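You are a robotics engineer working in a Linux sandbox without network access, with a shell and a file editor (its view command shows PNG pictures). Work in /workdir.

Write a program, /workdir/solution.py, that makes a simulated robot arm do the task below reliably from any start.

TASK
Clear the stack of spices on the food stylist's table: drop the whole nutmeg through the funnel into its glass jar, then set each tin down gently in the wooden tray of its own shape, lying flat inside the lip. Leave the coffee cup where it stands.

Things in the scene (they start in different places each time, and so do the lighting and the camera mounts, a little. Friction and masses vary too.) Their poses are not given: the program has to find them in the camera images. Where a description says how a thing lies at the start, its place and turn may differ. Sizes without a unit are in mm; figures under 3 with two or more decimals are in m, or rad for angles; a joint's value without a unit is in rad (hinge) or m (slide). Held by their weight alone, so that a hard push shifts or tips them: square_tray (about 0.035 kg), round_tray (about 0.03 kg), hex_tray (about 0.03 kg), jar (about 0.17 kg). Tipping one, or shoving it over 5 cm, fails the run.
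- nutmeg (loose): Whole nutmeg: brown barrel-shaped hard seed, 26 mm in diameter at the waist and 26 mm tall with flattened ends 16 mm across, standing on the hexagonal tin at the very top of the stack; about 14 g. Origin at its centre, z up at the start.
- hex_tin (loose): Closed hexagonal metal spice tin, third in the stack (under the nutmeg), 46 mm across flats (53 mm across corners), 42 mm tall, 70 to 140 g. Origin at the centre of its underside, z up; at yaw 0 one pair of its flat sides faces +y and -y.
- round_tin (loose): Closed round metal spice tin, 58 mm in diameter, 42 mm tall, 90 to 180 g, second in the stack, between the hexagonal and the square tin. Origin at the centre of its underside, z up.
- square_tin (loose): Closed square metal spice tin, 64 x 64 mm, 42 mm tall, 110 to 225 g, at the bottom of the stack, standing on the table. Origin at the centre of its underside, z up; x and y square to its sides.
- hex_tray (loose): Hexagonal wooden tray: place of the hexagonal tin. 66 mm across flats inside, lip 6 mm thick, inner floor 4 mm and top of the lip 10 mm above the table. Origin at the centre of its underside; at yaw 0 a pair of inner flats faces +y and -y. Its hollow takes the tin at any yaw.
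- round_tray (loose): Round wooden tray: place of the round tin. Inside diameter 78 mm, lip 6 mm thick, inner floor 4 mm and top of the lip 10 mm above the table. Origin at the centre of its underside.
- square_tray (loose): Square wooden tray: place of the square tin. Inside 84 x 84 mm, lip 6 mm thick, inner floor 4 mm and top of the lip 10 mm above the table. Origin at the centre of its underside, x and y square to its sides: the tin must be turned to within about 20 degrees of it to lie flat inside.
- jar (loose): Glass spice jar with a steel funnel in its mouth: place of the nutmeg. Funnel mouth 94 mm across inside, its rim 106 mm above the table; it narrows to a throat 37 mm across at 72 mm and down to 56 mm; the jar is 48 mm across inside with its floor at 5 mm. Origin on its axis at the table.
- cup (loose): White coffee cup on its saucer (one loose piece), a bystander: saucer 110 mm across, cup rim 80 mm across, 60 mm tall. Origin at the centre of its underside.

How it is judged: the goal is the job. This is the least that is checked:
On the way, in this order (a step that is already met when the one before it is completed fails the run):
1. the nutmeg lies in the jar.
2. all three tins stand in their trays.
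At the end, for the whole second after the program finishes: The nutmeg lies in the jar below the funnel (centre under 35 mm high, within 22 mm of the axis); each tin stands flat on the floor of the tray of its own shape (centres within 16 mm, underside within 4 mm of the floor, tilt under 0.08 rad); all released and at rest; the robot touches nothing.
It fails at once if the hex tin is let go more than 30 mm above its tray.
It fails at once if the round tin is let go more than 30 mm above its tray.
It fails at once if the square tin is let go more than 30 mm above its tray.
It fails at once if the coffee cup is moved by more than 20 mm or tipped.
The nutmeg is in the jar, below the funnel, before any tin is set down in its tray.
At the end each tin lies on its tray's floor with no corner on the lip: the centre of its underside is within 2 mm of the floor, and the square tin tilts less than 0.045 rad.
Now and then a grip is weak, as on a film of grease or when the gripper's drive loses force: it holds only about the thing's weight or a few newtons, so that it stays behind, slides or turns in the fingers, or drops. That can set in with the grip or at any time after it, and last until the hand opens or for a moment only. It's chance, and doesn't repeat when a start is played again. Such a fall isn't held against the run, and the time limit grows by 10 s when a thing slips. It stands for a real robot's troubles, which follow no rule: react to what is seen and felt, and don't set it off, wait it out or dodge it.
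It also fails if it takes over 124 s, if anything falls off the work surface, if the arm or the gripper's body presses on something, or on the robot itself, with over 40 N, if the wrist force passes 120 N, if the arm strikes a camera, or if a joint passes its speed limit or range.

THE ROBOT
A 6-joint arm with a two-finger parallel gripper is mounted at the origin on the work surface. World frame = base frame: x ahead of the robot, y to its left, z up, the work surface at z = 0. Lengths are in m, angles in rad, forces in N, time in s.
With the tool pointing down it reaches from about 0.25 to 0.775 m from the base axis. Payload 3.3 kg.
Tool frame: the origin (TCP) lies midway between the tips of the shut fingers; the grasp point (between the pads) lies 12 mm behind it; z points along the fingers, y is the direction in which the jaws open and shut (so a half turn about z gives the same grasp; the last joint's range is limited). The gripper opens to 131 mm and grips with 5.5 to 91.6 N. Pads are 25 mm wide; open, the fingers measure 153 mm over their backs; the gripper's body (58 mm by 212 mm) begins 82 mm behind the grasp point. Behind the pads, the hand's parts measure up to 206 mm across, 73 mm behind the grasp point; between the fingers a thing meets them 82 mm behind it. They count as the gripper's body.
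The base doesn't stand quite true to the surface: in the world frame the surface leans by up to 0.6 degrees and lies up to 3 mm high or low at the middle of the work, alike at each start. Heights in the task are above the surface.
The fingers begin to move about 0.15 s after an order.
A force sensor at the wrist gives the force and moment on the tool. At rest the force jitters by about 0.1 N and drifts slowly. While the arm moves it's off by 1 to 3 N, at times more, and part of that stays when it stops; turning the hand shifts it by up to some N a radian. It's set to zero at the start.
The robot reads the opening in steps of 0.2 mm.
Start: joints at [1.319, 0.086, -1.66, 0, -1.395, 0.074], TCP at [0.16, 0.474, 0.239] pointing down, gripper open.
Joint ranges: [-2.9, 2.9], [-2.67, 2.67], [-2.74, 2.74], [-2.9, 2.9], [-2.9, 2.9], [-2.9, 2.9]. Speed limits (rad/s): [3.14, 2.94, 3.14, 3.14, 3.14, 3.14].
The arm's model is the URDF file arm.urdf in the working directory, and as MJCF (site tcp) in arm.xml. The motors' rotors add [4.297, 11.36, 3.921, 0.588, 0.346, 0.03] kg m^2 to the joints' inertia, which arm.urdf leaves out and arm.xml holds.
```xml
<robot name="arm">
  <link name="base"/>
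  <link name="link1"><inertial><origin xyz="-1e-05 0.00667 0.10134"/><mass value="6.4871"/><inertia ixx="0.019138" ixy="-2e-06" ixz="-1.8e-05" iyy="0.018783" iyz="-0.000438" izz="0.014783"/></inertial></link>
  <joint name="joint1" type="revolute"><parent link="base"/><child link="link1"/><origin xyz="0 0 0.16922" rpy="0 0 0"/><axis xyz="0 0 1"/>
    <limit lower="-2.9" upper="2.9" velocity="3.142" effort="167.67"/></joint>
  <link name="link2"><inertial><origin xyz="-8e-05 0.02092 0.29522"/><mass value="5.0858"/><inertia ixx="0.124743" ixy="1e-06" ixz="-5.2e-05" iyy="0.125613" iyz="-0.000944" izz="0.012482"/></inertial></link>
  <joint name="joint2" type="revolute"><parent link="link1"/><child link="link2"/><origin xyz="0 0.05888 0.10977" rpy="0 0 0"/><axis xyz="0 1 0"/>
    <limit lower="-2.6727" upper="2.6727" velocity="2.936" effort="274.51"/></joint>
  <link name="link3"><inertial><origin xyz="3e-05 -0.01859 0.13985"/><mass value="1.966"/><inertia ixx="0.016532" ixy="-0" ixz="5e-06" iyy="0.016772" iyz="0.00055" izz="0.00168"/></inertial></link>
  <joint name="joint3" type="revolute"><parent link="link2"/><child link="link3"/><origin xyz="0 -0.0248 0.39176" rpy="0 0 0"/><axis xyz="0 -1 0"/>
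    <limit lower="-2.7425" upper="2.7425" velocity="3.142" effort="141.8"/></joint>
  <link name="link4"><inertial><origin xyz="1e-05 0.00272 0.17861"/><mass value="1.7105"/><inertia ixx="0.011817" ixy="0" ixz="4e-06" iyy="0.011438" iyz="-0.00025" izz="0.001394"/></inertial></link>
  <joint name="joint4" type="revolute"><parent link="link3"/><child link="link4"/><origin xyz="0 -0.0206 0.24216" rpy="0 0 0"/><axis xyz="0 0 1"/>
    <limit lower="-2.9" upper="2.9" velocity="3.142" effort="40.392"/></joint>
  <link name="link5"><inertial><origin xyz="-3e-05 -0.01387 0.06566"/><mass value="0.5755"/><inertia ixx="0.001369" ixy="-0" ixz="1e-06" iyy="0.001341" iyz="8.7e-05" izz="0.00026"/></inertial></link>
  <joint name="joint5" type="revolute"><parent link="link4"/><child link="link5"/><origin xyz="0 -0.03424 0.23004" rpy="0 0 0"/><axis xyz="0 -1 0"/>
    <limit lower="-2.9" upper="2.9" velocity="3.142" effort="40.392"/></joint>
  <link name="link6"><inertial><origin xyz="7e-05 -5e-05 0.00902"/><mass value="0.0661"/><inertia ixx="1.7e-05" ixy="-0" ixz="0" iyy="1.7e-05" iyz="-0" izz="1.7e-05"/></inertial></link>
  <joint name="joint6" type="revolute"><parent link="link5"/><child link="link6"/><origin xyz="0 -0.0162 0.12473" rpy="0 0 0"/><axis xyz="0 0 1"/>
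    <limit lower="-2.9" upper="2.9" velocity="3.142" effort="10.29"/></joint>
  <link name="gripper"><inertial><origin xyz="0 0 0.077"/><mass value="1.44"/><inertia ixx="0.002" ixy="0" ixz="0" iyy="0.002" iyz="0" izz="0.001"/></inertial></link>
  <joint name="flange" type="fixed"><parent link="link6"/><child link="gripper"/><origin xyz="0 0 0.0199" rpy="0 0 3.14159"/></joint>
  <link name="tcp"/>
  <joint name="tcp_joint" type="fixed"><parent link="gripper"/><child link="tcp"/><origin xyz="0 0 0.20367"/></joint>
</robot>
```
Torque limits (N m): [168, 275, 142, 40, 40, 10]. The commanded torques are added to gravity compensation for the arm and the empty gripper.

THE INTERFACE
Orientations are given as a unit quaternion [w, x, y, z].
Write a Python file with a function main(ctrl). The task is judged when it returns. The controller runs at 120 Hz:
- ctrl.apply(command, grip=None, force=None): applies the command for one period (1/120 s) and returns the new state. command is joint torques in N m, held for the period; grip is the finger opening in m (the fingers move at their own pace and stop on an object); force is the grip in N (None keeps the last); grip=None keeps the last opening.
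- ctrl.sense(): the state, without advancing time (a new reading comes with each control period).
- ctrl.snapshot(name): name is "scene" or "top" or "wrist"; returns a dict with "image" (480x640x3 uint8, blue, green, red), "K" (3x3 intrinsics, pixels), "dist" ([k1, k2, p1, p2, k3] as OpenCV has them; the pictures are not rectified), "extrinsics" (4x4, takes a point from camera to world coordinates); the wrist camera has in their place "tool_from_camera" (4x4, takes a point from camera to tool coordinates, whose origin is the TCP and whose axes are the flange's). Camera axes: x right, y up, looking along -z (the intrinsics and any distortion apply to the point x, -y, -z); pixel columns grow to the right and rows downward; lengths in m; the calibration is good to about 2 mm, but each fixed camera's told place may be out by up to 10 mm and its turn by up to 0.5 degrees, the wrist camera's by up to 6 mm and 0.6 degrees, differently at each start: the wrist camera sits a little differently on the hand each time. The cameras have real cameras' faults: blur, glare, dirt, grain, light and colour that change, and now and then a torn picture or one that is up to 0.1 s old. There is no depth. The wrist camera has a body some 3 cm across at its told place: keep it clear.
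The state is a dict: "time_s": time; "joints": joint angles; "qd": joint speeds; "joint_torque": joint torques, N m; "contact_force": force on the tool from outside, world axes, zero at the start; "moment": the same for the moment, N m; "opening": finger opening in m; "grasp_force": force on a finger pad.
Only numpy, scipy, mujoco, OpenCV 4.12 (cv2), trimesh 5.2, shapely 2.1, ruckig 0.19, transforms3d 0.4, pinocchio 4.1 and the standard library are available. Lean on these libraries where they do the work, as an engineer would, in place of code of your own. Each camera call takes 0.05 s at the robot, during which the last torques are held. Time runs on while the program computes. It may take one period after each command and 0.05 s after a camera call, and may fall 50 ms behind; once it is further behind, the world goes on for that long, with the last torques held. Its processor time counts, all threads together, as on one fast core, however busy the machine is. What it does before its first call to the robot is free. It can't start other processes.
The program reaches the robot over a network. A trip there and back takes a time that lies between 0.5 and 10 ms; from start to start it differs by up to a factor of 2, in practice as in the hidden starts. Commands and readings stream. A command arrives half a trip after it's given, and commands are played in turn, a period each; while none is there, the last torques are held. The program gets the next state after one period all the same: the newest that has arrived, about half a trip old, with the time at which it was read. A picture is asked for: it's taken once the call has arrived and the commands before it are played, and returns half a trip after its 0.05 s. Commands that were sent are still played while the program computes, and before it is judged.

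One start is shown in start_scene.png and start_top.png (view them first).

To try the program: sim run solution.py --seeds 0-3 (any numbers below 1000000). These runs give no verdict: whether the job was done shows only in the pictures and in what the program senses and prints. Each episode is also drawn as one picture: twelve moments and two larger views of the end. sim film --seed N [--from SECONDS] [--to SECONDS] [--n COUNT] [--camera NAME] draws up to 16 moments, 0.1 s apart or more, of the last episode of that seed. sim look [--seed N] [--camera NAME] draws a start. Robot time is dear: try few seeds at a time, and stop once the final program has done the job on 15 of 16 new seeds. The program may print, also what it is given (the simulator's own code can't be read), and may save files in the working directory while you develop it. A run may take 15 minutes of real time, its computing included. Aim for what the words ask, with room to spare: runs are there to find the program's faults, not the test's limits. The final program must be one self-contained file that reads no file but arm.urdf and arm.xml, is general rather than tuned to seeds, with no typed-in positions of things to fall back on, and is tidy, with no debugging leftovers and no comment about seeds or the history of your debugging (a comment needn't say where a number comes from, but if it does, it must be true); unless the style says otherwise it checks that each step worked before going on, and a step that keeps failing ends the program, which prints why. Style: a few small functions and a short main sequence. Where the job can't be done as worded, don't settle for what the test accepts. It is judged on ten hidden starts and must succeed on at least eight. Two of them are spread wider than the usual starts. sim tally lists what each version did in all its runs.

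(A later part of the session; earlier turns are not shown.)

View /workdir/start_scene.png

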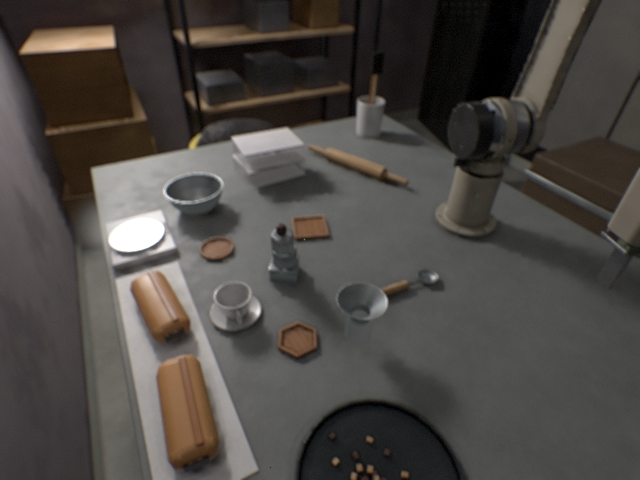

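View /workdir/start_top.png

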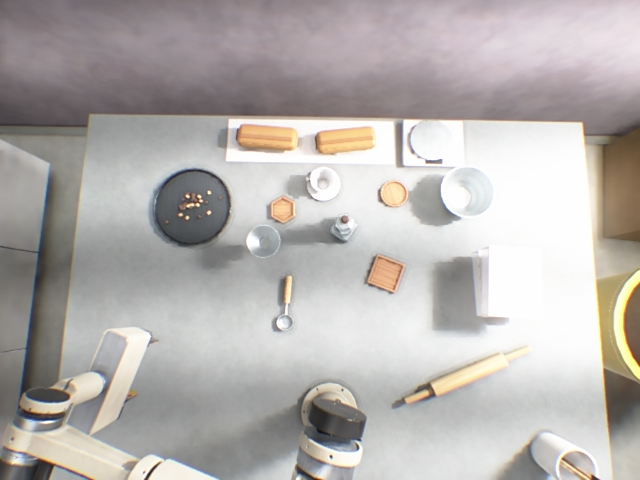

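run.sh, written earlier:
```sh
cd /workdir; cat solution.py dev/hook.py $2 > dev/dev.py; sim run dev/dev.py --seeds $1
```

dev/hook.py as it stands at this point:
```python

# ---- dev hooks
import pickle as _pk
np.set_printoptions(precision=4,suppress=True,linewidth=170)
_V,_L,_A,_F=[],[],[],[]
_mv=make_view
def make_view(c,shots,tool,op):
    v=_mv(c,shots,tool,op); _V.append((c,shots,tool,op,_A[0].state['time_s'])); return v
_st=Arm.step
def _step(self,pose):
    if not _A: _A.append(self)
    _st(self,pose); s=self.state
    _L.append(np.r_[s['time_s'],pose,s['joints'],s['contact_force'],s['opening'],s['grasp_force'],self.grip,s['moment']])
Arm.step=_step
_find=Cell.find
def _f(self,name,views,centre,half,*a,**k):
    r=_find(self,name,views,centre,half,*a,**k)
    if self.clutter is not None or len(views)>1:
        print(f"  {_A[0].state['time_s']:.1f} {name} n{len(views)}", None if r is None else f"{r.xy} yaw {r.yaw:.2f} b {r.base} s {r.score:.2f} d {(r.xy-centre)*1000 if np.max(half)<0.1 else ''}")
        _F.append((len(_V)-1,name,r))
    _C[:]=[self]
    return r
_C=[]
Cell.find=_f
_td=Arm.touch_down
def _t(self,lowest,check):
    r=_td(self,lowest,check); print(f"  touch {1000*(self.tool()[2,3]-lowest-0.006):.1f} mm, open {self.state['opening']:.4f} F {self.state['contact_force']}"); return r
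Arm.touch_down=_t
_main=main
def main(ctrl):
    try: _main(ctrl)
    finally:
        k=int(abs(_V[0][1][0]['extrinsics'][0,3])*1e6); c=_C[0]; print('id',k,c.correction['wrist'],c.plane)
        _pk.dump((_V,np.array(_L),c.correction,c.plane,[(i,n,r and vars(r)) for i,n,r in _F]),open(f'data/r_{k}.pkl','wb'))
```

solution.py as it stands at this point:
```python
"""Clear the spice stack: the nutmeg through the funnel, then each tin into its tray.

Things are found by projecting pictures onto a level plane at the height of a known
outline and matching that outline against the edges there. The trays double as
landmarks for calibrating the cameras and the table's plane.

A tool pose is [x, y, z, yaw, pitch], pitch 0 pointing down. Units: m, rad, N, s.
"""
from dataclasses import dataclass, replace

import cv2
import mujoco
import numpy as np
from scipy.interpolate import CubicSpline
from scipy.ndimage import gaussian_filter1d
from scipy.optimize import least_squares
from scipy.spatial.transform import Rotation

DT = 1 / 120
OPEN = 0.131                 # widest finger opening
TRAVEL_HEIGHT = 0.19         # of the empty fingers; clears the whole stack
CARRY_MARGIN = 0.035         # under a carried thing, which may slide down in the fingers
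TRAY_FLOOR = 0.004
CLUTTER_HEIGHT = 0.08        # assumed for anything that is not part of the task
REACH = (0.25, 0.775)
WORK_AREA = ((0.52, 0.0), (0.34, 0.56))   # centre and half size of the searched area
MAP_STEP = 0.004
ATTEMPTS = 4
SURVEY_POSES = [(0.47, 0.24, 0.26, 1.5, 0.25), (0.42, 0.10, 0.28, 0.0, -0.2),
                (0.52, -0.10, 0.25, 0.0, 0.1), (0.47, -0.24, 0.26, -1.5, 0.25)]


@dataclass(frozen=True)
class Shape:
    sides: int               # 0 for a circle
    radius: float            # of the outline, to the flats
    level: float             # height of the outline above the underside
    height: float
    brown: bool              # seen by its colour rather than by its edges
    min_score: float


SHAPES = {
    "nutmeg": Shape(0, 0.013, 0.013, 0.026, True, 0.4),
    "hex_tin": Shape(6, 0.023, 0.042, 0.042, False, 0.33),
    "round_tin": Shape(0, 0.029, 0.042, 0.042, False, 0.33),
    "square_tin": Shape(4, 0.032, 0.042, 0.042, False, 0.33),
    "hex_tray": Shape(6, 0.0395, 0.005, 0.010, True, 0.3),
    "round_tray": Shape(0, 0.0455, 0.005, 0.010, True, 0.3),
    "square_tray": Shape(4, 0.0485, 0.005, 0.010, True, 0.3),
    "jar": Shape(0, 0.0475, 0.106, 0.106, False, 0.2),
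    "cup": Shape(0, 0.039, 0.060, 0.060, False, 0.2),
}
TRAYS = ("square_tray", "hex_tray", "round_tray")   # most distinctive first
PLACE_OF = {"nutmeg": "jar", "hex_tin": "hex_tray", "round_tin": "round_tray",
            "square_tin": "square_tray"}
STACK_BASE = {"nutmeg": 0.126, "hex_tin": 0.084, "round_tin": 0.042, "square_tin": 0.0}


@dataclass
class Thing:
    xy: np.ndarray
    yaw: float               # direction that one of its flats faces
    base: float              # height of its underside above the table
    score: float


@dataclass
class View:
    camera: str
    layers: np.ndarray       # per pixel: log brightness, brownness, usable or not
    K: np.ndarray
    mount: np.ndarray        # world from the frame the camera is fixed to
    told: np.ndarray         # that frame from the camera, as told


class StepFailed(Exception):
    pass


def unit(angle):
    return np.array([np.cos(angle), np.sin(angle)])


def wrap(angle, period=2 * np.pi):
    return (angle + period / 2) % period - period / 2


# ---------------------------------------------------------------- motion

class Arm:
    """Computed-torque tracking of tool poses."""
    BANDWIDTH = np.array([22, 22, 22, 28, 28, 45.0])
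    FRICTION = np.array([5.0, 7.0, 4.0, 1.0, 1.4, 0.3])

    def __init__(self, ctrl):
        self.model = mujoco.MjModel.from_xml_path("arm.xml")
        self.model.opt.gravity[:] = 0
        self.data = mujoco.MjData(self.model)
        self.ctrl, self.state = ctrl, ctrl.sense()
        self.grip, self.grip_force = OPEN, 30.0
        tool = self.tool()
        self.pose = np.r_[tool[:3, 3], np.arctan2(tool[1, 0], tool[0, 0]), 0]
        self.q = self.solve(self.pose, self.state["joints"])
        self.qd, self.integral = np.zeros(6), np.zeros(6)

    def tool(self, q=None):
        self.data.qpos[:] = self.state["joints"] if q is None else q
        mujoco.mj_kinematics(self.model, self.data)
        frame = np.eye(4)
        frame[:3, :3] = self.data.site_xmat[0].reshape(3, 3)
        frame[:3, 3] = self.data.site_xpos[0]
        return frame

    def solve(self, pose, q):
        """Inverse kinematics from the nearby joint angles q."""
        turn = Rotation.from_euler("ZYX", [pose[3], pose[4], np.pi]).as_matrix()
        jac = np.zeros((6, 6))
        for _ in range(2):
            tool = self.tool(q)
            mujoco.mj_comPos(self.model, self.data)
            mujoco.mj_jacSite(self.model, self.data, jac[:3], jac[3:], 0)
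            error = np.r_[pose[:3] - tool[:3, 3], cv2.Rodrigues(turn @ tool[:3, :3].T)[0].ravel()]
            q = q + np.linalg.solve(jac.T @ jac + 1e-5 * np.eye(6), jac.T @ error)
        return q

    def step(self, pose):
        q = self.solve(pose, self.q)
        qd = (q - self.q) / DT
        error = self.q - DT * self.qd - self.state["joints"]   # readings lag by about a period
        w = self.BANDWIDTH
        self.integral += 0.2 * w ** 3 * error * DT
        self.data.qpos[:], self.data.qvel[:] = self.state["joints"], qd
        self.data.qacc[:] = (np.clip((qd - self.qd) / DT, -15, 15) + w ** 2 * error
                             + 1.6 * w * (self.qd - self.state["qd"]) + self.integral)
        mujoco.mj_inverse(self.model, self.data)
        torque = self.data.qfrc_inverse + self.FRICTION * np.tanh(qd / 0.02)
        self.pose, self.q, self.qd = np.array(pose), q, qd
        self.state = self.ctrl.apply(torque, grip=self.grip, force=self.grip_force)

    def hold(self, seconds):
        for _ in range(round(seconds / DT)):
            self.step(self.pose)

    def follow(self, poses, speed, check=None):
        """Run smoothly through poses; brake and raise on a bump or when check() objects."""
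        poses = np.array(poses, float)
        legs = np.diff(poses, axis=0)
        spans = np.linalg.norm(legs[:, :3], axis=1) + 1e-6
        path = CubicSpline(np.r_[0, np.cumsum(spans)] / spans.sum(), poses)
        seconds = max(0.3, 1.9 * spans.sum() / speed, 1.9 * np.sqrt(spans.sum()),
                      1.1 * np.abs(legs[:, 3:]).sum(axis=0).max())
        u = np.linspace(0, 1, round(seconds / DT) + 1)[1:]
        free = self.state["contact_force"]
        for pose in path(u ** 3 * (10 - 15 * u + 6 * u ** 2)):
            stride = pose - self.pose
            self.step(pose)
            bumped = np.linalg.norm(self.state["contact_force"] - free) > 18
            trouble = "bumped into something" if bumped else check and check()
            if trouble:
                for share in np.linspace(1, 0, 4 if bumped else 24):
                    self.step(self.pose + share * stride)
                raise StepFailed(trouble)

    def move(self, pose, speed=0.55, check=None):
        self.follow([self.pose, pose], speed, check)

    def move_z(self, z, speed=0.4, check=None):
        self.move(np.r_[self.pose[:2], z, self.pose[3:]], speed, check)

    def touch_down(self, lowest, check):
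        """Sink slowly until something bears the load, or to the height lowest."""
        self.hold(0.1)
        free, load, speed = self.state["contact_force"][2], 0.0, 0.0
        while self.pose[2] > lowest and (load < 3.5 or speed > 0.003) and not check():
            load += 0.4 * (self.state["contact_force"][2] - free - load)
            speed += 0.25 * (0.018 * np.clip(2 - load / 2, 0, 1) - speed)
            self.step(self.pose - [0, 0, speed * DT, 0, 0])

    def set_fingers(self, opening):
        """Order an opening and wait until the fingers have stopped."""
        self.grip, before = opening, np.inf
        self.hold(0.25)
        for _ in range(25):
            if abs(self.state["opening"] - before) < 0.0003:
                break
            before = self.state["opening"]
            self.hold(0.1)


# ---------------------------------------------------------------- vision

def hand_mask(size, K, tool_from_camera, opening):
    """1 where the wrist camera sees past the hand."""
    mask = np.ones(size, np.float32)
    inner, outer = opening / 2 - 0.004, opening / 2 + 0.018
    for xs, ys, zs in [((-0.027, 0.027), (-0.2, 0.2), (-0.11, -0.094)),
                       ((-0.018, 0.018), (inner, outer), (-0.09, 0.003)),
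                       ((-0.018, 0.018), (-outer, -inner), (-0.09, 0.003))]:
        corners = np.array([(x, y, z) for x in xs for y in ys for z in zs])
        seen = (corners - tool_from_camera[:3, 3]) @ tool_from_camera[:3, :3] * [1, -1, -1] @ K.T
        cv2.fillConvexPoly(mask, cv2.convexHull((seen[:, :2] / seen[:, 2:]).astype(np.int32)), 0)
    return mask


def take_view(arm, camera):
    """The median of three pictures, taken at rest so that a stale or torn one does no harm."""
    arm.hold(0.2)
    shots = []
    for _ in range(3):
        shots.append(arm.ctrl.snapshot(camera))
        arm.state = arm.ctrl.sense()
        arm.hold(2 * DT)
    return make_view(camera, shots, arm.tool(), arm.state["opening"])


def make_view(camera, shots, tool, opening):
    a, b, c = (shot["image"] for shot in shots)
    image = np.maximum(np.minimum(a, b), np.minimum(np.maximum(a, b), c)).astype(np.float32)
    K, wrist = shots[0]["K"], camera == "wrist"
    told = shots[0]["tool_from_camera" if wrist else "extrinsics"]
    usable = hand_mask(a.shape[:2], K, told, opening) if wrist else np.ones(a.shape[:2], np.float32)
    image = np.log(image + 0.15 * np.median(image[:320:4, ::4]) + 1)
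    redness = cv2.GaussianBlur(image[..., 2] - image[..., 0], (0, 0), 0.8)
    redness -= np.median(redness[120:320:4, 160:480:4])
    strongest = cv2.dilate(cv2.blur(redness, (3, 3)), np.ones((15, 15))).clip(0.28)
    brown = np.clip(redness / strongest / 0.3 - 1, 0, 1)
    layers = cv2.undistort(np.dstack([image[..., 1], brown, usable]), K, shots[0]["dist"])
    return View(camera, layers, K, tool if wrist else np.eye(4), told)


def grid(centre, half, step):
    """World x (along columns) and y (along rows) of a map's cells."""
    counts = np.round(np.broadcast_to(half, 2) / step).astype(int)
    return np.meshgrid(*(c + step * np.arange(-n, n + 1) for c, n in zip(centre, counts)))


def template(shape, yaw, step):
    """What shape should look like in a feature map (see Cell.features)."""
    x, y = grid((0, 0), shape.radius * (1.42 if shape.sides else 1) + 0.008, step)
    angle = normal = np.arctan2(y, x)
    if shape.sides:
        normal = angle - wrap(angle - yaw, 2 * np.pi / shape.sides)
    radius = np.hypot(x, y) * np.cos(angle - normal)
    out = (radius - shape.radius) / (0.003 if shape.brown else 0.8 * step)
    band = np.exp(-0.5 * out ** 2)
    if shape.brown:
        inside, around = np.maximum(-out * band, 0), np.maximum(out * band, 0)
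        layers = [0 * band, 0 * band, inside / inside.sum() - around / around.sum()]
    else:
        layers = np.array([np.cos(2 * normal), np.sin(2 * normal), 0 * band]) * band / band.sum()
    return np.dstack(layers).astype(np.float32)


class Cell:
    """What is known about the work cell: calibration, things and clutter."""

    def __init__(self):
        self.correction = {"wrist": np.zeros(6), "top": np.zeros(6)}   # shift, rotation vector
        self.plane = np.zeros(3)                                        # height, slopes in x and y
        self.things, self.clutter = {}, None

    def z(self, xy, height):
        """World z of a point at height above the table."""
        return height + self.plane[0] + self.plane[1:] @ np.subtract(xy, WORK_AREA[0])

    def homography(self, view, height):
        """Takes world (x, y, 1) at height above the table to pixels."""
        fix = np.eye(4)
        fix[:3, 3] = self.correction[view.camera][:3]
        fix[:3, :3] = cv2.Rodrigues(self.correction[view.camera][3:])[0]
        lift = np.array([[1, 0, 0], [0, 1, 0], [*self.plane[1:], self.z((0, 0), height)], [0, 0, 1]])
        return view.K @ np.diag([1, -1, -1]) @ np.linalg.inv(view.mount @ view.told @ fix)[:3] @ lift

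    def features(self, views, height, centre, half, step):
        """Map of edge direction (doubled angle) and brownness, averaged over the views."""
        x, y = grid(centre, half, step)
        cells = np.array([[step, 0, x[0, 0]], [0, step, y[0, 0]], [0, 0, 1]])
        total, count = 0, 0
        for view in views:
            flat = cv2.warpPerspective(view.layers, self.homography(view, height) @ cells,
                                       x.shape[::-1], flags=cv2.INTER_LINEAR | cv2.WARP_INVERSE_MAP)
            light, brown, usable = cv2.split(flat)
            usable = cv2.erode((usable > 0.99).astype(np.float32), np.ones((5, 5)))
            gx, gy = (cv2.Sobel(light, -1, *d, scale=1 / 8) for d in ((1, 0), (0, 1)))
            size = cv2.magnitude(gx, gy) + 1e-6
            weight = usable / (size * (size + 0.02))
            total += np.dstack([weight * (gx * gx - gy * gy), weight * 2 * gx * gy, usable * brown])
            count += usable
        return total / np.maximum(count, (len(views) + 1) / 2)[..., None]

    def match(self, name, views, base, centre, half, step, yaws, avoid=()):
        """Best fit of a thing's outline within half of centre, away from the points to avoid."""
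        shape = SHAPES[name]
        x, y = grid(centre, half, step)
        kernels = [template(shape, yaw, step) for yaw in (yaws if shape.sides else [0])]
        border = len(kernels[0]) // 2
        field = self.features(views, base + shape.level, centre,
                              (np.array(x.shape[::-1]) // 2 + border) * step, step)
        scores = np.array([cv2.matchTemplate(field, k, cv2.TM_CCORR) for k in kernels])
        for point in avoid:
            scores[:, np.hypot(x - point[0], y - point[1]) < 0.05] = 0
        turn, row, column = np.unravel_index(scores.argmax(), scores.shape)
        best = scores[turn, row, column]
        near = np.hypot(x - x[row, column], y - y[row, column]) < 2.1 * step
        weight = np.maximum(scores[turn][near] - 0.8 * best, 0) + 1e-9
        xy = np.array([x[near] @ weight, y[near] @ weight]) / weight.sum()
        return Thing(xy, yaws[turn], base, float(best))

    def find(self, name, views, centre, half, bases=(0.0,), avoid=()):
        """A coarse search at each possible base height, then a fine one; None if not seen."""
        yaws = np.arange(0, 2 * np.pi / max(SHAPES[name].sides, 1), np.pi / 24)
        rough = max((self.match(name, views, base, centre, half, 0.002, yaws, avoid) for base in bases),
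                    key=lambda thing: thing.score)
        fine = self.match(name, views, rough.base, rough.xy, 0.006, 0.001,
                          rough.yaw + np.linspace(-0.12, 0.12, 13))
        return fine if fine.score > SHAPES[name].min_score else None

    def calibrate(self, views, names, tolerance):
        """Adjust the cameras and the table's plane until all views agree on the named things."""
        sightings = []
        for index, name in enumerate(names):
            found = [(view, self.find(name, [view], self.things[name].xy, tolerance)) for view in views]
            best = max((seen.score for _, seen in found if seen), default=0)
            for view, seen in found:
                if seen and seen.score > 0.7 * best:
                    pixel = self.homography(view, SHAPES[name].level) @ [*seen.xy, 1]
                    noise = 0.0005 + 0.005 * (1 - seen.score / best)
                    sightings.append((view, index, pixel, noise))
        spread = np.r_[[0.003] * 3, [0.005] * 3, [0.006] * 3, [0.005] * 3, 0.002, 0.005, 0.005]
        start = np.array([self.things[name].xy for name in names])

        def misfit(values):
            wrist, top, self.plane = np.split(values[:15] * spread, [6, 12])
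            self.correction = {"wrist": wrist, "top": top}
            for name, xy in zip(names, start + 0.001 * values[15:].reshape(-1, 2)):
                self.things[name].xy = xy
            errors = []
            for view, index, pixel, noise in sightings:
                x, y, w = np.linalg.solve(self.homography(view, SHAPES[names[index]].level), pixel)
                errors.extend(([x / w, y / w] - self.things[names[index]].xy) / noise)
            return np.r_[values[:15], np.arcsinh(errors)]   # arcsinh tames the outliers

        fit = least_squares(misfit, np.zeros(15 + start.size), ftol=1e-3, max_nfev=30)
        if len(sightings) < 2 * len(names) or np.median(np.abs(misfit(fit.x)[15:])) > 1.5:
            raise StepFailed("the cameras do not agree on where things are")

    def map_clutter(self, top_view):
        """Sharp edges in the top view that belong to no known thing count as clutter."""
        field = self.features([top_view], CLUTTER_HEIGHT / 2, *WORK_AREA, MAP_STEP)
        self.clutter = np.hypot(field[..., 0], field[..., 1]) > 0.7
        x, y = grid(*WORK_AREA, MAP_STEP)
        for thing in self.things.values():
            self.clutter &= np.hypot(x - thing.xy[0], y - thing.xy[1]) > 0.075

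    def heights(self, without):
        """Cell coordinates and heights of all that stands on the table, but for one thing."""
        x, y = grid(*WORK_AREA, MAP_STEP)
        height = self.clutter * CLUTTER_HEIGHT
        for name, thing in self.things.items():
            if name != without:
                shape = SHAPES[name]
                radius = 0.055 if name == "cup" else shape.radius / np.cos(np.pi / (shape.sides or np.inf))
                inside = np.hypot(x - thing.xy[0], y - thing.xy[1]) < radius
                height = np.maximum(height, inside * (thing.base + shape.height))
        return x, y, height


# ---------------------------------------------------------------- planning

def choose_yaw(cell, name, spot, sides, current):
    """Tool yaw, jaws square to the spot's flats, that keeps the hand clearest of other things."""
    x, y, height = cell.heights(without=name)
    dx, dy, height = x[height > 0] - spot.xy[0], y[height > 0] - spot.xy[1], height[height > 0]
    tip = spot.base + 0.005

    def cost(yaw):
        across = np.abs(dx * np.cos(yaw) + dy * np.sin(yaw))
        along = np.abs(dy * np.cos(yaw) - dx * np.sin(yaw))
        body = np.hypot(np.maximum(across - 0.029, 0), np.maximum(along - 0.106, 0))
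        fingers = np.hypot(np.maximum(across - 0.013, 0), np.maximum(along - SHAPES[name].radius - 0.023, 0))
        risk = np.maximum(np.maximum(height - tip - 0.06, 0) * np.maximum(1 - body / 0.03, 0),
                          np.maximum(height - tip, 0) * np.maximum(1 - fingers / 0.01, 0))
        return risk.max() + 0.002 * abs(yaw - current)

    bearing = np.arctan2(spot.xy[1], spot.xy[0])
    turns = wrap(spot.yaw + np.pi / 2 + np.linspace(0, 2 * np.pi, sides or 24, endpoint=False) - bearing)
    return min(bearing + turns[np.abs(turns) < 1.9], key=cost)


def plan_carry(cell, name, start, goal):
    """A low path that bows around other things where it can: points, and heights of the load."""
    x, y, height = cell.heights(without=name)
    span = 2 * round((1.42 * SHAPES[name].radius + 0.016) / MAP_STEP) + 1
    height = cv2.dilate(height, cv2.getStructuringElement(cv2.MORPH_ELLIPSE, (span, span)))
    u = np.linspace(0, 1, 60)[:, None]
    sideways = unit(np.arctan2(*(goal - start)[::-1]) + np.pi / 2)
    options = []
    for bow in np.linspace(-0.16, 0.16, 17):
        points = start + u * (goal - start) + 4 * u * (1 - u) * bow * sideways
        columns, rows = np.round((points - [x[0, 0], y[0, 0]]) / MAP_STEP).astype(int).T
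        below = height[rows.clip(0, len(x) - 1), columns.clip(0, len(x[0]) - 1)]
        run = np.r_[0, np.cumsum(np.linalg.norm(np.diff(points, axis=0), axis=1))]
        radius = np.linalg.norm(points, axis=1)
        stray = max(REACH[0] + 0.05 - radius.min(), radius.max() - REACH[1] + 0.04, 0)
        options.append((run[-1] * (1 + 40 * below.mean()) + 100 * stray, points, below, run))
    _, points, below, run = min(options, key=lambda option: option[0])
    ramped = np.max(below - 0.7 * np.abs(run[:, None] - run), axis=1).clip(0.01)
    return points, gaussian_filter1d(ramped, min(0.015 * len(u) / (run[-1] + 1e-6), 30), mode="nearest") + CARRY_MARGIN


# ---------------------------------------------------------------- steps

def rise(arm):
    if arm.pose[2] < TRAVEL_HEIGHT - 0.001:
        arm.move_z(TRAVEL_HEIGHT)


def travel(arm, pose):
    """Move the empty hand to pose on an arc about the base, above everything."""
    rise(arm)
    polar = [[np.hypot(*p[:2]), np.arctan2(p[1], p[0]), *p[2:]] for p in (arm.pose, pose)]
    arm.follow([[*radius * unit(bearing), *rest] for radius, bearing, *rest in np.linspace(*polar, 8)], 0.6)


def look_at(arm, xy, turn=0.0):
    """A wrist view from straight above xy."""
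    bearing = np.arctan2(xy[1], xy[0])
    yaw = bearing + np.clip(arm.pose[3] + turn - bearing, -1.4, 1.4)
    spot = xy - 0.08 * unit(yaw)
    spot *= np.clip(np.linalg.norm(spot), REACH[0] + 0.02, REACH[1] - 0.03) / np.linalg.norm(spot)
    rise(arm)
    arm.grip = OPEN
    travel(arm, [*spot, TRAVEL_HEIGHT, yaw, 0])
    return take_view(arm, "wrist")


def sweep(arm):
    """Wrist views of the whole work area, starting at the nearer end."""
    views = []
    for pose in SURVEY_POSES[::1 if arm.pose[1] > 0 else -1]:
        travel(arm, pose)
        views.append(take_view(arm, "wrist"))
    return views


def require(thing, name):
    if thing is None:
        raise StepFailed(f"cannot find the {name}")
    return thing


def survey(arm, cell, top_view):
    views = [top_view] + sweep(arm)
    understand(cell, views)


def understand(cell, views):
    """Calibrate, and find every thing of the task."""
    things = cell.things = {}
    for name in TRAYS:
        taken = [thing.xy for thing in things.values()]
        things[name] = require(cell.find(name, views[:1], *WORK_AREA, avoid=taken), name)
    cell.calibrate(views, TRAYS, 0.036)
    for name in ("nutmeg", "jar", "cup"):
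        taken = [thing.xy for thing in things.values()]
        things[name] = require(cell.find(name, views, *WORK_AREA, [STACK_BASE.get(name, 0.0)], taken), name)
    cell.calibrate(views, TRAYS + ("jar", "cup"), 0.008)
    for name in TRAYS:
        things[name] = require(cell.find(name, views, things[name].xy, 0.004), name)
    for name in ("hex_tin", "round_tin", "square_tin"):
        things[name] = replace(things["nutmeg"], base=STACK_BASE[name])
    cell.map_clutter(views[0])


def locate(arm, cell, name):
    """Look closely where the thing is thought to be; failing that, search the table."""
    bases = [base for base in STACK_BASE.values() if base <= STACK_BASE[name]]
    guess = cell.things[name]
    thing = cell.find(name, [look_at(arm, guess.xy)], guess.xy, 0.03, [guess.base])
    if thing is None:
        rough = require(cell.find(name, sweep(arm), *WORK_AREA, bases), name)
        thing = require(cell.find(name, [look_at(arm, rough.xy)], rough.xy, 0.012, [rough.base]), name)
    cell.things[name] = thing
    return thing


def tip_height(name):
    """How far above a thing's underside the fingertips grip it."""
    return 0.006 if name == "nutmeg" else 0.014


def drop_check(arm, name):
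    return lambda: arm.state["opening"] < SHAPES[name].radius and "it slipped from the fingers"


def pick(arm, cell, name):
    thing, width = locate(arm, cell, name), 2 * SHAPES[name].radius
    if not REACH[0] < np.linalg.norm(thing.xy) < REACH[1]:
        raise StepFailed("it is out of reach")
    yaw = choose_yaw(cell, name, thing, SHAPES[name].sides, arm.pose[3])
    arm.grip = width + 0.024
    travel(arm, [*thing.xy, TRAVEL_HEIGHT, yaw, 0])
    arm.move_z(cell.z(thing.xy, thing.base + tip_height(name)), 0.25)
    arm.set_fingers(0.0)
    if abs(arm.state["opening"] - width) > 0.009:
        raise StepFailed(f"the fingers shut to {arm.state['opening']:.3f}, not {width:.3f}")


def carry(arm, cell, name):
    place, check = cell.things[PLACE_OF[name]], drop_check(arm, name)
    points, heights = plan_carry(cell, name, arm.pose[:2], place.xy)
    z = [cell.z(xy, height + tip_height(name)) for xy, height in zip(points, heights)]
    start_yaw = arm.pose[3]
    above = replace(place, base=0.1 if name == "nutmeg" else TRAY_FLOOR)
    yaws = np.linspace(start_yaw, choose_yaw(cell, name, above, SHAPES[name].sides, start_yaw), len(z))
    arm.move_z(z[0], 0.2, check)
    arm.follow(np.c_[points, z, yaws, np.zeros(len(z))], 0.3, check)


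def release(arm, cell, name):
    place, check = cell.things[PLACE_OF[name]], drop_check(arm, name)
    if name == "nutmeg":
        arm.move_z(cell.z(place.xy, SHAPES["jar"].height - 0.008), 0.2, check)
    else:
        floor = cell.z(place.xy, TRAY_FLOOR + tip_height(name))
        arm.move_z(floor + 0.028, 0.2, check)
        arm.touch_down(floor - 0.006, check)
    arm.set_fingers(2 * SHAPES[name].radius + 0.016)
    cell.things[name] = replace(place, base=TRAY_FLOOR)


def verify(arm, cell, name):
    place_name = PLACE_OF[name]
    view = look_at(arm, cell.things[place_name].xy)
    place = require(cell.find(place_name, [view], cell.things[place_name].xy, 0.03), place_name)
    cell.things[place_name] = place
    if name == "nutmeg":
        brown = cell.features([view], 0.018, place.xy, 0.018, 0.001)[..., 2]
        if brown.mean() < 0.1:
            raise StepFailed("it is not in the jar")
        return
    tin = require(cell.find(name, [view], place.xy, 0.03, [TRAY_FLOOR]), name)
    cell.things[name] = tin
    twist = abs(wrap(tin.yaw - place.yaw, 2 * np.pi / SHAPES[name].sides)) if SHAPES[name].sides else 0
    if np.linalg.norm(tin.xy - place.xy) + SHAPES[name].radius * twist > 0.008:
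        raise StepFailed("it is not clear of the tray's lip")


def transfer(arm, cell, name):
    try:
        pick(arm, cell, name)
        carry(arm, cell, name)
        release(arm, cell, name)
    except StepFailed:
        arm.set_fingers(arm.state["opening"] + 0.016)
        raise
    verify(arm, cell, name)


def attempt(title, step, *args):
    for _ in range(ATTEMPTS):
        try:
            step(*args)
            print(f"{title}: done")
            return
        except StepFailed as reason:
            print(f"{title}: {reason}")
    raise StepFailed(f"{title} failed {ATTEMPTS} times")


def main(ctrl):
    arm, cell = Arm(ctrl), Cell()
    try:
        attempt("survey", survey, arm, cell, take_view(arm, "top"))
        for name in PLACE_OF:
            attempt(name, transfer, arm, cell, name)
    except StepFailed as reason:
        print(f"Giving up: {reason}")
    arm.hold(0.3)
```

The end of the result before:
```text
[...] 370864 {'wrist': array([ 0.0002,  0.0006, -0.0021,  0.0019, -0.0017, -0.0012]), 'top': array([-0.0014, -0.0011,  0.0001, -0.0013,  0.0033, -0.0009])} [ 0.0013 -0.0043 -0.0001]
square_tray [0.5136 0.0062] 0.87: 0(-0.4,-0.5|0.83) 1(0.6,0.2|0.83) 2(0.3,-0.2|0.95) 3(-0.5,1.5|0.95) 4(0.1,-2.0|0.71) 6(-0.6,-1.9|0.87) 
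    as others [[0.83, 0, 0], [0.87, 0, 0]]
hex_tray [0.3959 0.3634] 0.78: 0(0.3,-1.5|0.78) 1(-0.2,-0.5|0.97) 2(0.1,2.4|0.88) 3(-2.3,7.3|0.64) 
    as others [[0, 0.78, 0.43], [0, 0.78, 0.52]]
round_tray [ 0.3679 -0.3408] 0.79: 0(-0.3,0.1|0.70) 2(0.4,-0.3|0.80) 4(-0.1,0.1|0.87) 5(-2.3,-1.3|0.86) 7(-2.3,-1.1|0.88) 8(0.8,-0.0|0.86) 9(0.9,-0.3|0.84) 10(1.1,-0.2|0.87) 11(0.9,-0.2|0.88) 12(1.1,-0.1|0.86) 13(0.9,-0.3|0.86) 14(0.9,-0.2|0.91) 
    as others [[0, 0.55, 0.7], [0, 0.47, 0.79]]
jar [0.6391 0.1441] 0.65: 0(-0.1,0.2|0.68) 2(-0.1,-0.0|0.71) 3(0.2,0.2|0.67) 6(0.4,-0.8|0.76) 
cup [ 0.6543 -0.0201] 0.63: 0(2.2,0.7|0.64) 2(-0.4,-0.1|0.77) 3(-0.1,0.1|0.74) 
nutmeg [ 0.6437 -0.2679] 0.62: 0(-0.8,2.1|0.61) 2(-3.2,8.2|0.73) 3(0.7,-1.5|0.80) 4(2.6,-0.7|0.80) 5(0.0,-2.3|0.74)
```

```bash
cd /workdir; python3 - <<'E'
s=open('solution.py').read()
def rep(a,b):
    global s
    assert s.count(a)==1,a
    s=s.replace(a,b)
rep('''class StepFailed(Exception):
    pass
''','''class StepFailed(Exception):
    pass


class Slipped(StepFailed):
    pass
''')
rep("self.grip, self.grip_force = OPEN, 30.0","self.grip = OPEN")
rep("force=self.grip_force","force=GRIP_FORCE")
rep("TRAVEL_HEIGHT = 0.19 ","GRIP_FORCE = 30.0\nTRAVEL_HEIGHT = 0.19 ")
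a=s.index('    def follow'); b=s.index('    def set_fingers')
s=s[:a]+'''    def holding(self):
        return self.grip == 0 and self.state["opening"] > 0.012

    def follow(self, poses, speed):
        """Run smoothly through poses; brake and raise on a bump or when the load is lost."""
        poses = np.array(poses, float)
        legs = np.diff(poses, axis=0)
        spans = np.linalg.norm(legs[:, :3], axis=1) + 1e-6
        path = CubicSpline(np.r_[0, np.cumsum(spans)] / spans.sum(), poses)
        seconds = max(0.3, 1.9 * spans.sum() / speed, 1.9 * np.sqrt(spans.sum()),
                      1.1 * np.abs(legs[:, 3:]).sum(axis=0).max())
        u = np.linspace(0, 1, round(seconds / DT) + 1)[1:]
        free, force, loaded = self.state["contact_force"], np.zeros(3), self.holding()
        for pose in path(u ** 3 * (10 - 15 * u + 6 * u ** 2)):
            stride = pose - self.pose
            self.step(pose)
            force += 0.5 * (self.state["contact_force"] - free - force)
            bumped = np.linalg.norm(force) > 15 and force @ stride[:3] < 0
            if bumped or (loaded and not self.holding()):
                for share in np.linspace(1, -1, 12) if bumped else np.linspace(1, 0, 24):
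                    self.step(self.pose + share * stride)
                self.hold(0.1)
                raise StepFailed("bumped into something") if bumped else Slipped("slipped from the fingers")

    def move_z(self, z, speed):
        self.follow([self.pose, np.r_[self.pose[:2], z, self.pose[3:]]], speed)

    def touch_down(self, expected):
        """Sink slowly until the load is borne; an early contact has to be a firm one."""
        self.hold(0.1)
        free, load, speed = self.state["contact_force"][2], 0.0, 0.0
        while self.pose[2] > expected - 0.007 and self.holding():
            firm = 4.0 if self.pose[2] < expected + 0.005 else 9.0
            load += 0.4 * (self.state["contact_force"][2] - free - load)
            speed += 0.25 * (0.018 * np.clip(2 - 2 * load / firm, 0, 1) - speed)
            self.step(self.pose - [0, 0, speed * DT, 0, 0])
            if load > 0.85 * firm and speed < 0.003:
                break

'''+s[b:]
rep("arm.move_z(TRAVEL_HEIGHT)","arm.move_z(TRAVEL_HEIGHT, 0.4)")
rep("def look_at(arm, xy, turn=0.0):","def look_at(arm, xy):")
rep("arm.pose[3] + turn - bearing","arm.pose[3] - bearing")
rep("def plan_carry(cell, name, start, goal):","def plan_carry(cell, name, start, goal):")
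a=s.index('def locate'); b=s.index('def attempt')
s=s[:a]+'''def search(arm, cell, name):
    """Sweep the table for a lost thing and confirm the best candidates from close by."""
    bases = [base for base in STACK_BASE.values() if base <= STACK_BASE[name]]
    views, avoid = sweep(arm), [cell.things["jar"].xy, cell.things["cup"].xy]
    for _ in range(3):
        rough = cell.scan(name, views, *WORK_AREA, bases, avoid)
        thing = cell.find(name, [look_at(arm, rough.xy)], rough.xy, 0.012, [rough.base])
        if thing:
            return thing
        avoid.append(rough.xy)
    raise StepFailed(f"cannot find the {name}, or it is not standing upright")


def locate(arm, cell, name):
    """Look closely where the thing was last seen; failing that, search the table."""
    last = cell.things.pop(name, None)
    thing = last and cell.find(name, [look_at(arm, last.xy)], last.xy, 0.03, [last.base])
    return thing or search(arm, cell, name)


def tip_height(name):
    """How far above a thing's underside the fingertips grip it."""
    return 0.007 if name == "nutmeg" else 0.014


def pick(arm, cell, name):
    thing, width = locate(arm, cell, name), 2 * SHAPES[name].radius
    if not REACH[0] < np.linalg.norm(thing.xy) < REACH[1]:
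        raise StepFailed("it is out of reach")
    yaw = choose_yaw(cell, name, thing, arm.pose[3])
    arm.grip = width + 0.024
    travel(arm, [*thing.xy, TRAVEL_HEIGHT, yaw, 0])
    arm.move_z(cell.z(thing.xy, thing.base + tip_height(name)), 0.25)
    arm.set_fingers(0.0)
    gripped = arm.state["opening"]
    if abs(gripped - width) > 0.009:
        arm.set_fingers(max(gripped, width) + 0.016)
        raise StepFailed(f"the fingers shut to {gripped:.3f} m, not {width:.3f} m")
    cell.things[name] = thing


def carry(arm, cell, name, margin):
    place = cell.things[PLACE_OF[name]]
    points, heights = plan_carry(cell, name, arm.pose[:2], place.xy)
    z = [cell.z(xy, height + margin + tip_height(name)) for xy, height in zip(points, heights)]
    goal = replace(place, base=SHAPES["jar"].height if name == "nutmeg" else TRAY_FLOOR)
    yaws = np.linspace(arm.pose[3], choose_yaw(cell, name, goal, arm.pose[3]), len(z))
    arm.move_z(z[0], 0.2)
    arm.follow(np.c_[points, z, yaws, np.zeros(len(z))], 0.3)


def release(arm, cell, name):
    """Let go of the nutmeg in the funnel's mouth, of a tin once it stands on its tray."""
    place = cell.things[PLACE_OF[name]]
    if name == "nutmeg":
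        arm.move_z(cell.z(place.xy, SHAPES["jar"].height - 0.008), 0.2)
    else:
        floor = cell.z(place.xy, TRAY_FLOOR + tip_height(name))
        arm.move_z(floor + 0.028, 0.2)
        arm.touch_down(floor)
    arm.set_fingers(2 * SHAPES[name].radius + 0.016)


def verify(arm, cell, name):
    """Look down the funnel for the nutmeg, or check that the tin lies inside its tray's lip."""
    place_name, shape = PLACE_OF[name], SHAPES[name]
    view = look_at(arm, cell.things[place_name].xy)
    place = require(cell.find(place_name, [view], cell.things[place_name].xy, 0.03), place_name)
    cell.things[place_name] = place
    if name == "nutmeg":
        if cell.features([view], 0.018, place.xy, 0.018, 0.001)[..., 2].mean() < 0.08:
            raise StepFailed("it is not in the jar")
        cell.things.pop(name, None)
        return
    tin = cell.find(name, [view], place.xy, 0.04, [TRAY_FLOOR])
    if tin is None:
        raise StepFailed("it is not in its tray")
    cell.things[name] = tin
    twist = abs(wrap(tin.yaw - place.yaw, 2 * np.pi / shape.sides)) if shape.sides else 0
    if np.linalg.norm(tin.xy - place.xy) + shape.radius * twist > 0.007:
        raise StepFailed("it is not clear of the tray's lip")


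def transfer(arm, cell, name):
    """Take one thing to its place. If it is still in hand after a bump, carry it higher."""
    margin = 3 * CARRY_MARGIN if arm.holding() else CARRY_MARGIN
    if not arm.holding():
        pick(arm, cell, name)
    try:
        carry(arm, cell, name, margin)
        release(arm, cell, name)
    except Slipped as reason:
        print(f"{name}: {reason}")
    verify(arm, cell, name)


'''+s[b:]
rep(', mode="nearest") + CARRY_MARGIN',', mode="nearest")')
rep("def choose_yaw(cell, name, spot, sides, current):","def choose_yaw(cell, name, spot, current):")
rep("    turns = wrap(spot.yaw + np.pi / 2 + np.linspace(0, 2 * np.pi, sides or 24, endpoint=False) - bearing)",
"    flats = np.linspace(0, 2 * np.pi, SHAPES[name].sides or 24, endpoint=False)\n    turns = wrap(spot.yaw + flats + np.pi / 2 - bearing)")
a=s.index('    def find'); b=s.index('    def calibrate')
s=s[:a]+'''    def scan(self, name, views, centre, half, bases, avoid):
        """The best coarse fit over all yaws and the possible base heights."""
        yaws = np.arange(0, 2 * np.pi / max(SHAPES[name].sides, 1), np.pi / 24)
        return max((self.match(name, views, base, centre, half, 0.002, yaws, avoid) for base in bases),
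                   key=lambda thing: thing.score)

    def find(self, name, views, centre, half, bases=(0.0,), avoid=()):
        """A scan followed by a fine fit; None if the thing is not seen."""
        rough = self.scan(name, views, centre, half, bases, avoid)
        fine = self.match(name, views, rough.base, rough.xy, 0.006, 0.001,
                          rough.yaw + np.linspace(-0.12, 0.12, 13))
        return fine if fine.score > SHAPES[name].min_score else None

'''+s[b:]
open('solution.py','w').write(s)
h=open('dev/hook.py').read()
h=h.replace("def _t(self,lowest,check)","def _t(self,lowest)").replace("_td(self,lowest,check)","_td(self,lowest)").replace("-lowest-0.006","-lowest").replace("if self.clutter is not None or len(views)>1:","if self.clutter is not None or np.max(half)>0.1:")
open('dev/hook.py','w').write(h)
E
bash dev/run.sh 3-8
```

```text
seed 3: ran (53.51 s, 2.37 s of it while the program computed)
  peaks (forces smoothed over 0.04 s; joint_speed as a share of its limit): {'wrist_N': 24.1, 'joint_speed': 0.6}
  printed:
      7.6 square_tray n1 [0.5161 0.    ] yaw 1.24 b 0.0 s 0.83 d 
      7.6 hex_tray n1 [0.3991 0.3565] yaw 0.96 b 0.0 s 0.78 d 
      7.6 round_tray n1 [ 0.3705 -0.3474] yaw -0.12 b 0.0 s 0.70 d 
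      7.6 nutmeg n5 [ 0.6437 -0.2679] yaw -0.12 b 0.126 s 0.62 d 
      7.6 jar n5 [0.6384 0.1433] yaw -0.12 b 0.0 s 0.65 d 
      7.6 cup n5 [ 0.6533 -0.0198] yaw -0.12 b 0.0 s 0.63 d 
    survey: done
      11.0 nutmeg n1 [ 0.6441 -0.27  ] yaw -0.12 b 0.126 s 0.79 d [ 0.3422 -2.0864]
      19.1 jar n1 [0.6394 0.1436] yaw -0.12 b 0.0 s 0.75 d [ 0.3213 -0.5382]
    nutmeg: done
      20.8 hex_tin n1 [ 0.6429 -0.2725] yaw 0.31 b 0.084 s 0.61 d [-0.792 -4.578]
      touch 4.9 mm, open 0.0459 F [-1.1335 -1.4062 18.7153]
      31.7 hex_tray n1 [0.3979 0.3637] yaw -0.06 b 0.0 s 0.97 d [1.9521 0.3163]
      31.7 hex_tin n1 [0.3961 0.3636] yaw -0.04 b 0.004 s 0.81 d [-1.7874 -0.0501]
    hex_tin: done
      34.5 round_tin n1 [ 0.6433 -0.2714] yaw -0.12 b 0.042 s 0.51 d [-0.4443 -3.4809]
    round_tin: slipped from the fingers
      39.3 round_tray n1 [ 0.3684 -0.3407] yaw -0.12 b 0.0 s 0.97 d [0.4374 0.0868]
      39.3 round_tin n1 [ 0.3698 -0.3463] yaw -0.12 b 0.004 s 0.38 d [ 1.426  -5.6553]
    round_tin: done
      40.7 square_tin n1 [ 0.6432 -0.2705] yaw 1.20 b 0.0 s 0.46 d [-0.5471 -2.6561]
      touch 0.8 mm, open 0.0640 F [-4.1802  2.3491 23.6366]
      51.8 square_tray n1 [0.5136 0.0058] yaw 1.24 b 0.0 s 0.94 d [ 0.0085 -0.3665]
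      51.8 square_tin n1 [0.5131 0.006 ] yaw 1.25 b 0.004 s 0.75 d [-0.5136  0.2065]
    square_tin: done
    id 370864 [ 0.0002  0.0006 -0.0021  0.0019 -0.0017 -0.0012] [ 0.0013 -0.0043 -0.0001]
seed 4: ran (52.01 s, 2.38 s of it while the program computed)
  peaks (forces smoothed over 0.04 s; joint_speed as a share of its limit): {'wrist_N': 25.88, 'joint_speed': 0.55}
  printed:
      7.6 square_tray n1 [0.5393 0.2566] yaw 1.24 b 0.0 s 0.81 d 
      7.6 hex_tray n1 [0.4904 0.0791] yaw 0.39 b 0.0 s 0.83 d 
      7.6 round_tray n1 [ 0.6155 -0.2014] yaw -0.12 b 0.0 s 0.79 d 
      7.6 nutmeg n5 [0.6987 0.0539] yaw -0.12 b 0.126 s 0.74 d 
      7.6 jar n5 [ 0.4524 -0.2531] yaw -0.12 b 0.0 s 0.73 d 
      7.6 cup n5 [ 0.56   -0.0649] yaw -0.12 b 0.0 s 0.64 d 
    survey: done
      11.7 nutmeg n1 [0.6997 0.0538] yaw -0.12 b 0.126 s 0.86 d [ 1.0182 -0.0981]
      19.1 jar n1 [ 0.4527 -0.2535] yaw -0.12 b 0.0 s 0.76 d [ 0.0088 -0.0353]
    nutmeg: done
      20.8 hex_tin n1 [0.7027 0.0546] yaw 0.54 b 0.084 s 0.56 d [4.044  0.6516]
      touch 1.3 mm, open 0.0461 F [-3.1466  1.0703 25.4341]
      28.7 hex_tray n1 [0.4963 0.0772] yaw 0.39 b 0.0 s 0.97 d [-0.5069  0.194 ]
      28.7 hex_tin n1 [0.4957 0.0771] yaw 0.39 b 0.004 s 0.79 d [-0.5711 -0.1755]
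    hex_tin: done
      30.1 round_tin n1 [0.7031 0.0515] yaw -0.12 b 0.042 s 0.43 d [ 4.4319 -2.444 ]
      touch 0.8 mm, open 0.0576 F [-0.9162  1.6456 15.0012]
      38.6 round_tray n1 [ 0.625  -0.2044] yaw -0.12 b 0.0 s 0.93 d [ 0.2798 -0.3187]
      38.6 round_tin n1 [ 0.6224 -0.2031] yaw -0.12 b 0.004 s 0.70 d [-2.5174  1.2983]
    round_tin: done
      40.0 square_tin n1 [0.702  0.0547] yaw 0.45 b 0.0 s 0.69 d [3.3111 0.7365]
      touch 1.3 mm, open 0.0640 F [-2.2278 -1.3452 18.1681]
      50.3 square_tray n1 [0.5445 0.2567] yaw 1.25 b 0.0 s 0.97 d [0.1018 1.0515]
      50.3 square_tin n1 [0.5451 0.255 ] yaw 1.25 b 0.004 s 0.83 d [ 0.5976 -1.718 ]
    square_tin: done
    id 345181 [-0.0001  0.0002  0.0021 -0.0007 -0.0025 -0.0082] [ 0.0005 -0.0021  0.0012]
seed 5: ran (33.37 s, 5.42 s of it while the program computed)
  peaks (forces smoothed over 0.04 s; joint_speed as a share of its limit): {'wrist_N': 2.61, 'joint_speed': 0.44}
  printed:
      7.6 square_tray n1 [0.6798 0.2056] yaw 1.11 b 0.0 s 0.81 d 
      7.6 hex_tray n1 [0.4238 0.36  ] yaw 0.85 b 0.0 s 0.79 d 
      7.6 round_tray n1 [ 0.4719 -0.0525] yaw -0.12 b 0.0 s 0.75 d 
      7.6 nutmeg n5 None
    survey: cannot find the nutmeg
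      15.3 square_tray n1 [0.6806 0.2054] yaw 1.11 b 0.0 s 0.80 d 
      15.3 hex_tray n1 [0.4236 0.3596] yaw 0.85 b 0.0 s 0.79 d 
      15.3 round_tray n1 [ 0.4727 -0.054 ] yaw -0.12 b 0.0 s 0.76 d 
      15.3 nutmeg n5 None
    survey: cannot find the nutmeg
      22.9 square_tray n1 [0.6804 0.2054] yaw 1.11 b 0.0 s 0.80 d 
      22.9 hex_tray n1 [0.4234 0.3594] yaw 0.85 b 0.0 s 0.79 d 
      22.9 round_tray n1 [ 0.4726 -0.054 ] yaw -0.12 b 0.0 s 0.76 d 
      22.9 nutmeg n5 None
    survey: cannot find the nutmeg
      30.4 square_tray n1 [0.6805 0.2054] yaw 1.11 b 0.0 s 0.80 d 
      30.4 hex_tray n1 [0.4236 0.3595] yaw 0.85 b 0.0 s 0.79 d 
      30.4 round_tray n1 [ 0.4727 -0.0539] yaw -0.12 b 0.0 s 0.76 d 
      30.4 nutmeg n5 None
    survey: cannot find the nutmeg
    Giving up: survey failed 4 times
    id 355252 [-0.001  -0.0033 -0.0023 -0.0008 -0.0006 -0.0025] [ 0.0008 -0.0044 -0.0003]
seed 6: ran (53.88 s, 2.41 s of it while the program computed)
  peaks (forces smoothed over 0.04 s; joint_speed as a share of its limit): {'wrist_N': 17.63, 'joint_speed': 0.59}
  printed:
      7.6 square_tray n1 [0.6018 0.1617] yaw 1.40 b 0.0 s 0.81 d 
      7.6 hex_tray n1 [ 0.6552 -0.0982] yaw 0.81 b 0.0 s 0.82 d 
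      7.6 round_tray n1 [0.4631 0.3083] yaw -0.12 b 0.0 s 0.80 d 
      7.6 nutmeg n5 [ 0.508  -0.1664] yaw -0.12 b 0.126 s 0.63 d 
      7.6 jar n5 [0.461  0.1113] yaw -0.12 b 0.0 s 0.58 d 
      7.6 cup n5 [0.7097 0.0257] yaw -0.12 b 0.0 s 0.65 d 
    survey: done
      11.0 nutmeg n1 [ 0.5074 -0.1661] yaw -0.12 b 0.126 s 0.84 d [-0.6096  0.274 ]
      17.9 jar n1 [0.46   0.1095] yaw -0.12 b 0.0 s 0.70 d [-0.8076 -1.7945]
    nutmeg: done
      19.3 hex_tin n1 [ 0.5091 -0.1661] yaw 0.45 b 0.084 s 0.61 d [1.1443 0.2551]
      touch -1.1 mm, open 0.0459 F [-2.3046 -0.5892 15.891 ]
      27.0 hex_tray n1 [ 0.658  -0.0978] yaw 0.81 b 0.0 s 0.84 d [-0.9448 -1.0803]
      27.0 hex_tin n1 [ 0.6589 -0.0967] yaw 0.77 b 0.004 s 0.79 d [0.8715 1.1403]
    hex_tin: done
      28.3 round_tin n1 [ 0.5068 -0.1679] yaw -0.12 b 0.042 s 0.50 d [-1.194  -1.4945]
      touch -1.2 mm, open 0.0576 F [-1.3378 -2.8575 17.5031]
      38.9 round_tray n1 [0.4681 0.3123] yaw -0.12 b 0.0 s 0.96 d [0.543  0.0191]
      38.9 round_tin n1 [0.4679 0.311 ] yaw -0.12 b 0.004 s 0.72 d [-0.1377 -1.3628]
    round_tin: done
      40.9 square_tin n1 [ 0.5051 -0.1672] yaw 1.07 b 0.0 s 0.70 d [-2.9195 -0.8392]
      touch -1.8 mm, open 0.0640 F [-1.4159 -1.0738 15.4473]
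      52.2 square_tray n1 [0.6064 0.1632] yaw 1.40 b 0.0 s 0.86 d [ 0.0042 -1.1761]
      52.2 square_tin n1 [0.6079 0.164 ] yaw 1.40 b 0.004 s 0.84 d [1.4997 0.8701]
    square_tin: done
    id 380688 [-0.002   0.0024 -0.002   0.0027 -0.0036 -0.0034] [0.0017 0.0006 0.0042]
seed 7: ran (52.98 s, 2.26 s of it while the program computed)
  peaks (forces smoothed over 0.04 s; joint_speed as a share of its limit): {'wrist_N': 20.88, 'joint_speed': 0.6}
  printed:
      7.6 square_tray n1 [ 0.5899 -0.1944] yaw 0.33 b 0.0 s 0.79 d 
      7.6 hex_tray n1 [ 0.4444 -0.3016] yaw 0.61 b 0.0 s 0.75 d 
      7.6 round_tray n1 [0.5147 0.2369] yaw -0.12 b 0.0 s 0.83 d 
      7.6 nutmeg n5 [0.4426 0.0419] yaw -0.12 b 0.126 s 0.55 d 
      7.6 jar n5 [0.6537 0.2116] yaw -0.12 b 0.0 s 0.61 d 
      7.6 cup n5 [0.6689 0.0227] yaw -0.12 b 0.0 s 0.68 d 
    survey: done
      11.3 nutmeg n1 [0.4441 0.0399] yaw -0.12 b 0.126 s 0.82 d [ 1.5012 -2.0057]
      17.5 jar n1 [0.6568 0.2103] yaw -0.12 b 0.0 s 0.74 d [ 2.5385 -1.104 ]
    nutmeg: done
      19.0 hex_tin n1 [0.4448 0.0389] yaw 0.85 b 0.084 s 0.66 d [ 2.255  -3.0189]
      touch -0.3 mm, open 0.0459 F [-0.6338  2.5999 20.8905]
      27.7 hex_tray n1 [ 0.4433 -0.3016] yaw 0.58 b 0.0 s 0.96 d [-0.5589 -0.2804]
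      27.7 hex_tin n1 [ 0.4461 -0.3009] yaw 0.57 b 0.004 s 0.82 d [2.8754 0.717 ]
    hex_tin: done
      29.4 round_tin n1 [0.4435 0.0401] yaw -0.12 b 0.042 s 0.54 d [ 0.9621 -1.845 ]
      touch -0.4 mm, open 0.0576 F [ 0.6969 -0.6738  3.0603]
      38.2 round_tray n1 [0.5166 0.2401] yaw -0.12 b 0.0 s 0.96 d [0.5714 0.735 ]
      38.2 round_tin n1 [0.5146 0.2395] yaw -0.12 b 0.004 s 0.79 d [-2.0502 -0.5657]
    round_tin: done
      39.5 square_tin n1 [0.4426 0.0405] yaw 0.15 b 0.0 s 0.70 d [ 0.0723 -1.4383]
      touch -0.7 mm, open 0.0640 F [-2.0715  0.2429 16.8348]
      51.2 square_tray n1 [ 0.5902 -0.1945] yaw 0.32 b 0.0 s 0.96 d [-0.1229  0.0131]
      51.2 square_tin n1 [ 0.5917 -0.1945] yaw 0.32 b 0.004 s 0.90 d [1.4564 0.0458]
    square_tin: done
    id 338973 [-0.0005  0.0017 -0.      0.0043 -0.0032 -0.0048] [ 0.0019 -0.0025 -0.0014]
seed 8: ran (51.2 s, 2.42 s of it while the program computed)
  peaks (forces smoothed over 0.04 s; joint_speed as a share of its limit): {'wrist_N': 23.76, 'joint_speed': 0.6}
  printed:
      7.6 square_tray n1 [ 0.4341 -0.0074] yaw 1.44 b 0.0 s 0.84 d 
      7.6 hex_tray n1 [ 0.5219 -0.1239] yaw 0.45 b 0.0 s 0.81 d 
      7.6 round_tray n1 [0.3879 0.3485] yaw -0.12 b 0.0 s 0.78 d 
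      7.6 nutmeg n5 [ 0.4285 -0.2692] yaw -0.12 b 0.126 s 0.57 d 
      7.6 jar n5 [0.7038 0.1021] yaw -0.12 b 0.0 s 0.57 d 
      7.6 cup n5 [ 0.657  -0.0273] yaw -0.12 b 0.0 s 0.65 d 
    survey: done
      10.9 nutmeg n1 [ 0.4297 -0.2713] yaw -0.12 b 0.126 s 0.81 d [ 1.2203 -2.0754]
      19.1 jar n1 [0.7044 0.1043] yaw -0.12 b 0.0 s 0.73 d [0.0735 1.2651]
    nutmeg: done
      21.0 hex_tin n1 [ 0.4292 -0.2664] yaw 0.15 b 0.084 s 0.59 d [0.7052 2.7439]
      touch 0.2 mm, open 0.0461 F [-3.5342  0.3367 20.984 ]
      28.9 hex_tray n1 [ 0.5211 -0.1193] yaw 0.45 b 0.0 s 0.97 d [0.8227 0.2985]
      28.9 hex_tin n1 [ 0.5206 -0.1201] yaw 0.46 b 0.004 s 0.82 d [-0.53   -0.7631]
    hex_tin: done
      30.2 round_tin n1 [ 0.4297 -0.2678] yaw -0.12 b 0.042 s 0.46 d [1.1587 1.3597]
      touch 2.2 mm, open 0.0576 F [-3.7877 -1.2228 23.5904]
      41.3 round_tray n1 [0.385  0.3515] yaw -0.12 b 0.0 s 0.96 d [-0.1066 -0.2922]
      41.3 round_tin n1 [0.3849 0.3515] yaw -0.12 b 0.004 s 0.83 d [-0.1175  0.0409]
    round_tin: done
      43.9 square_tin n1 [ 0.4284 -0.2644] yaw 0.67 b 0.0 s 0.63 d [-0.1312  4.8114]
    square_tin: slipped from the fingers
      49.5 square_tray n1 [ 0.4317 -0.0037] yaw 1.44 b 0.0 s 0.97 d [-0.2     0.8495]
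      49.5 square_tin n1 [ 0.4319 -0.0021] yaw 1.44 b 0.004 s 0.57 d [0.2123 1.6122]
    square_tin: done
    id 377227 [ 0.0009  0.0022 -0.0019  0.0028 -0.001   0.0017] [ 0.001  -0.001  -0.0027]
seed 3 drawn, picture: /workdir/pics/film_12_3.png
seed 4 drawn, picture: /workdir/pics/film_12_4.png
seed 5 drawn, picture: /workdir/pics/film_12_5.png
seed 6 drawn, picture: /workdir/pics/film_12_6.png
seed 7 drawn, picture: /workdir/pics/film_12_7.png
seed 8 drawn, picture: /workdir/pics/film_12_8.png
6 run
```

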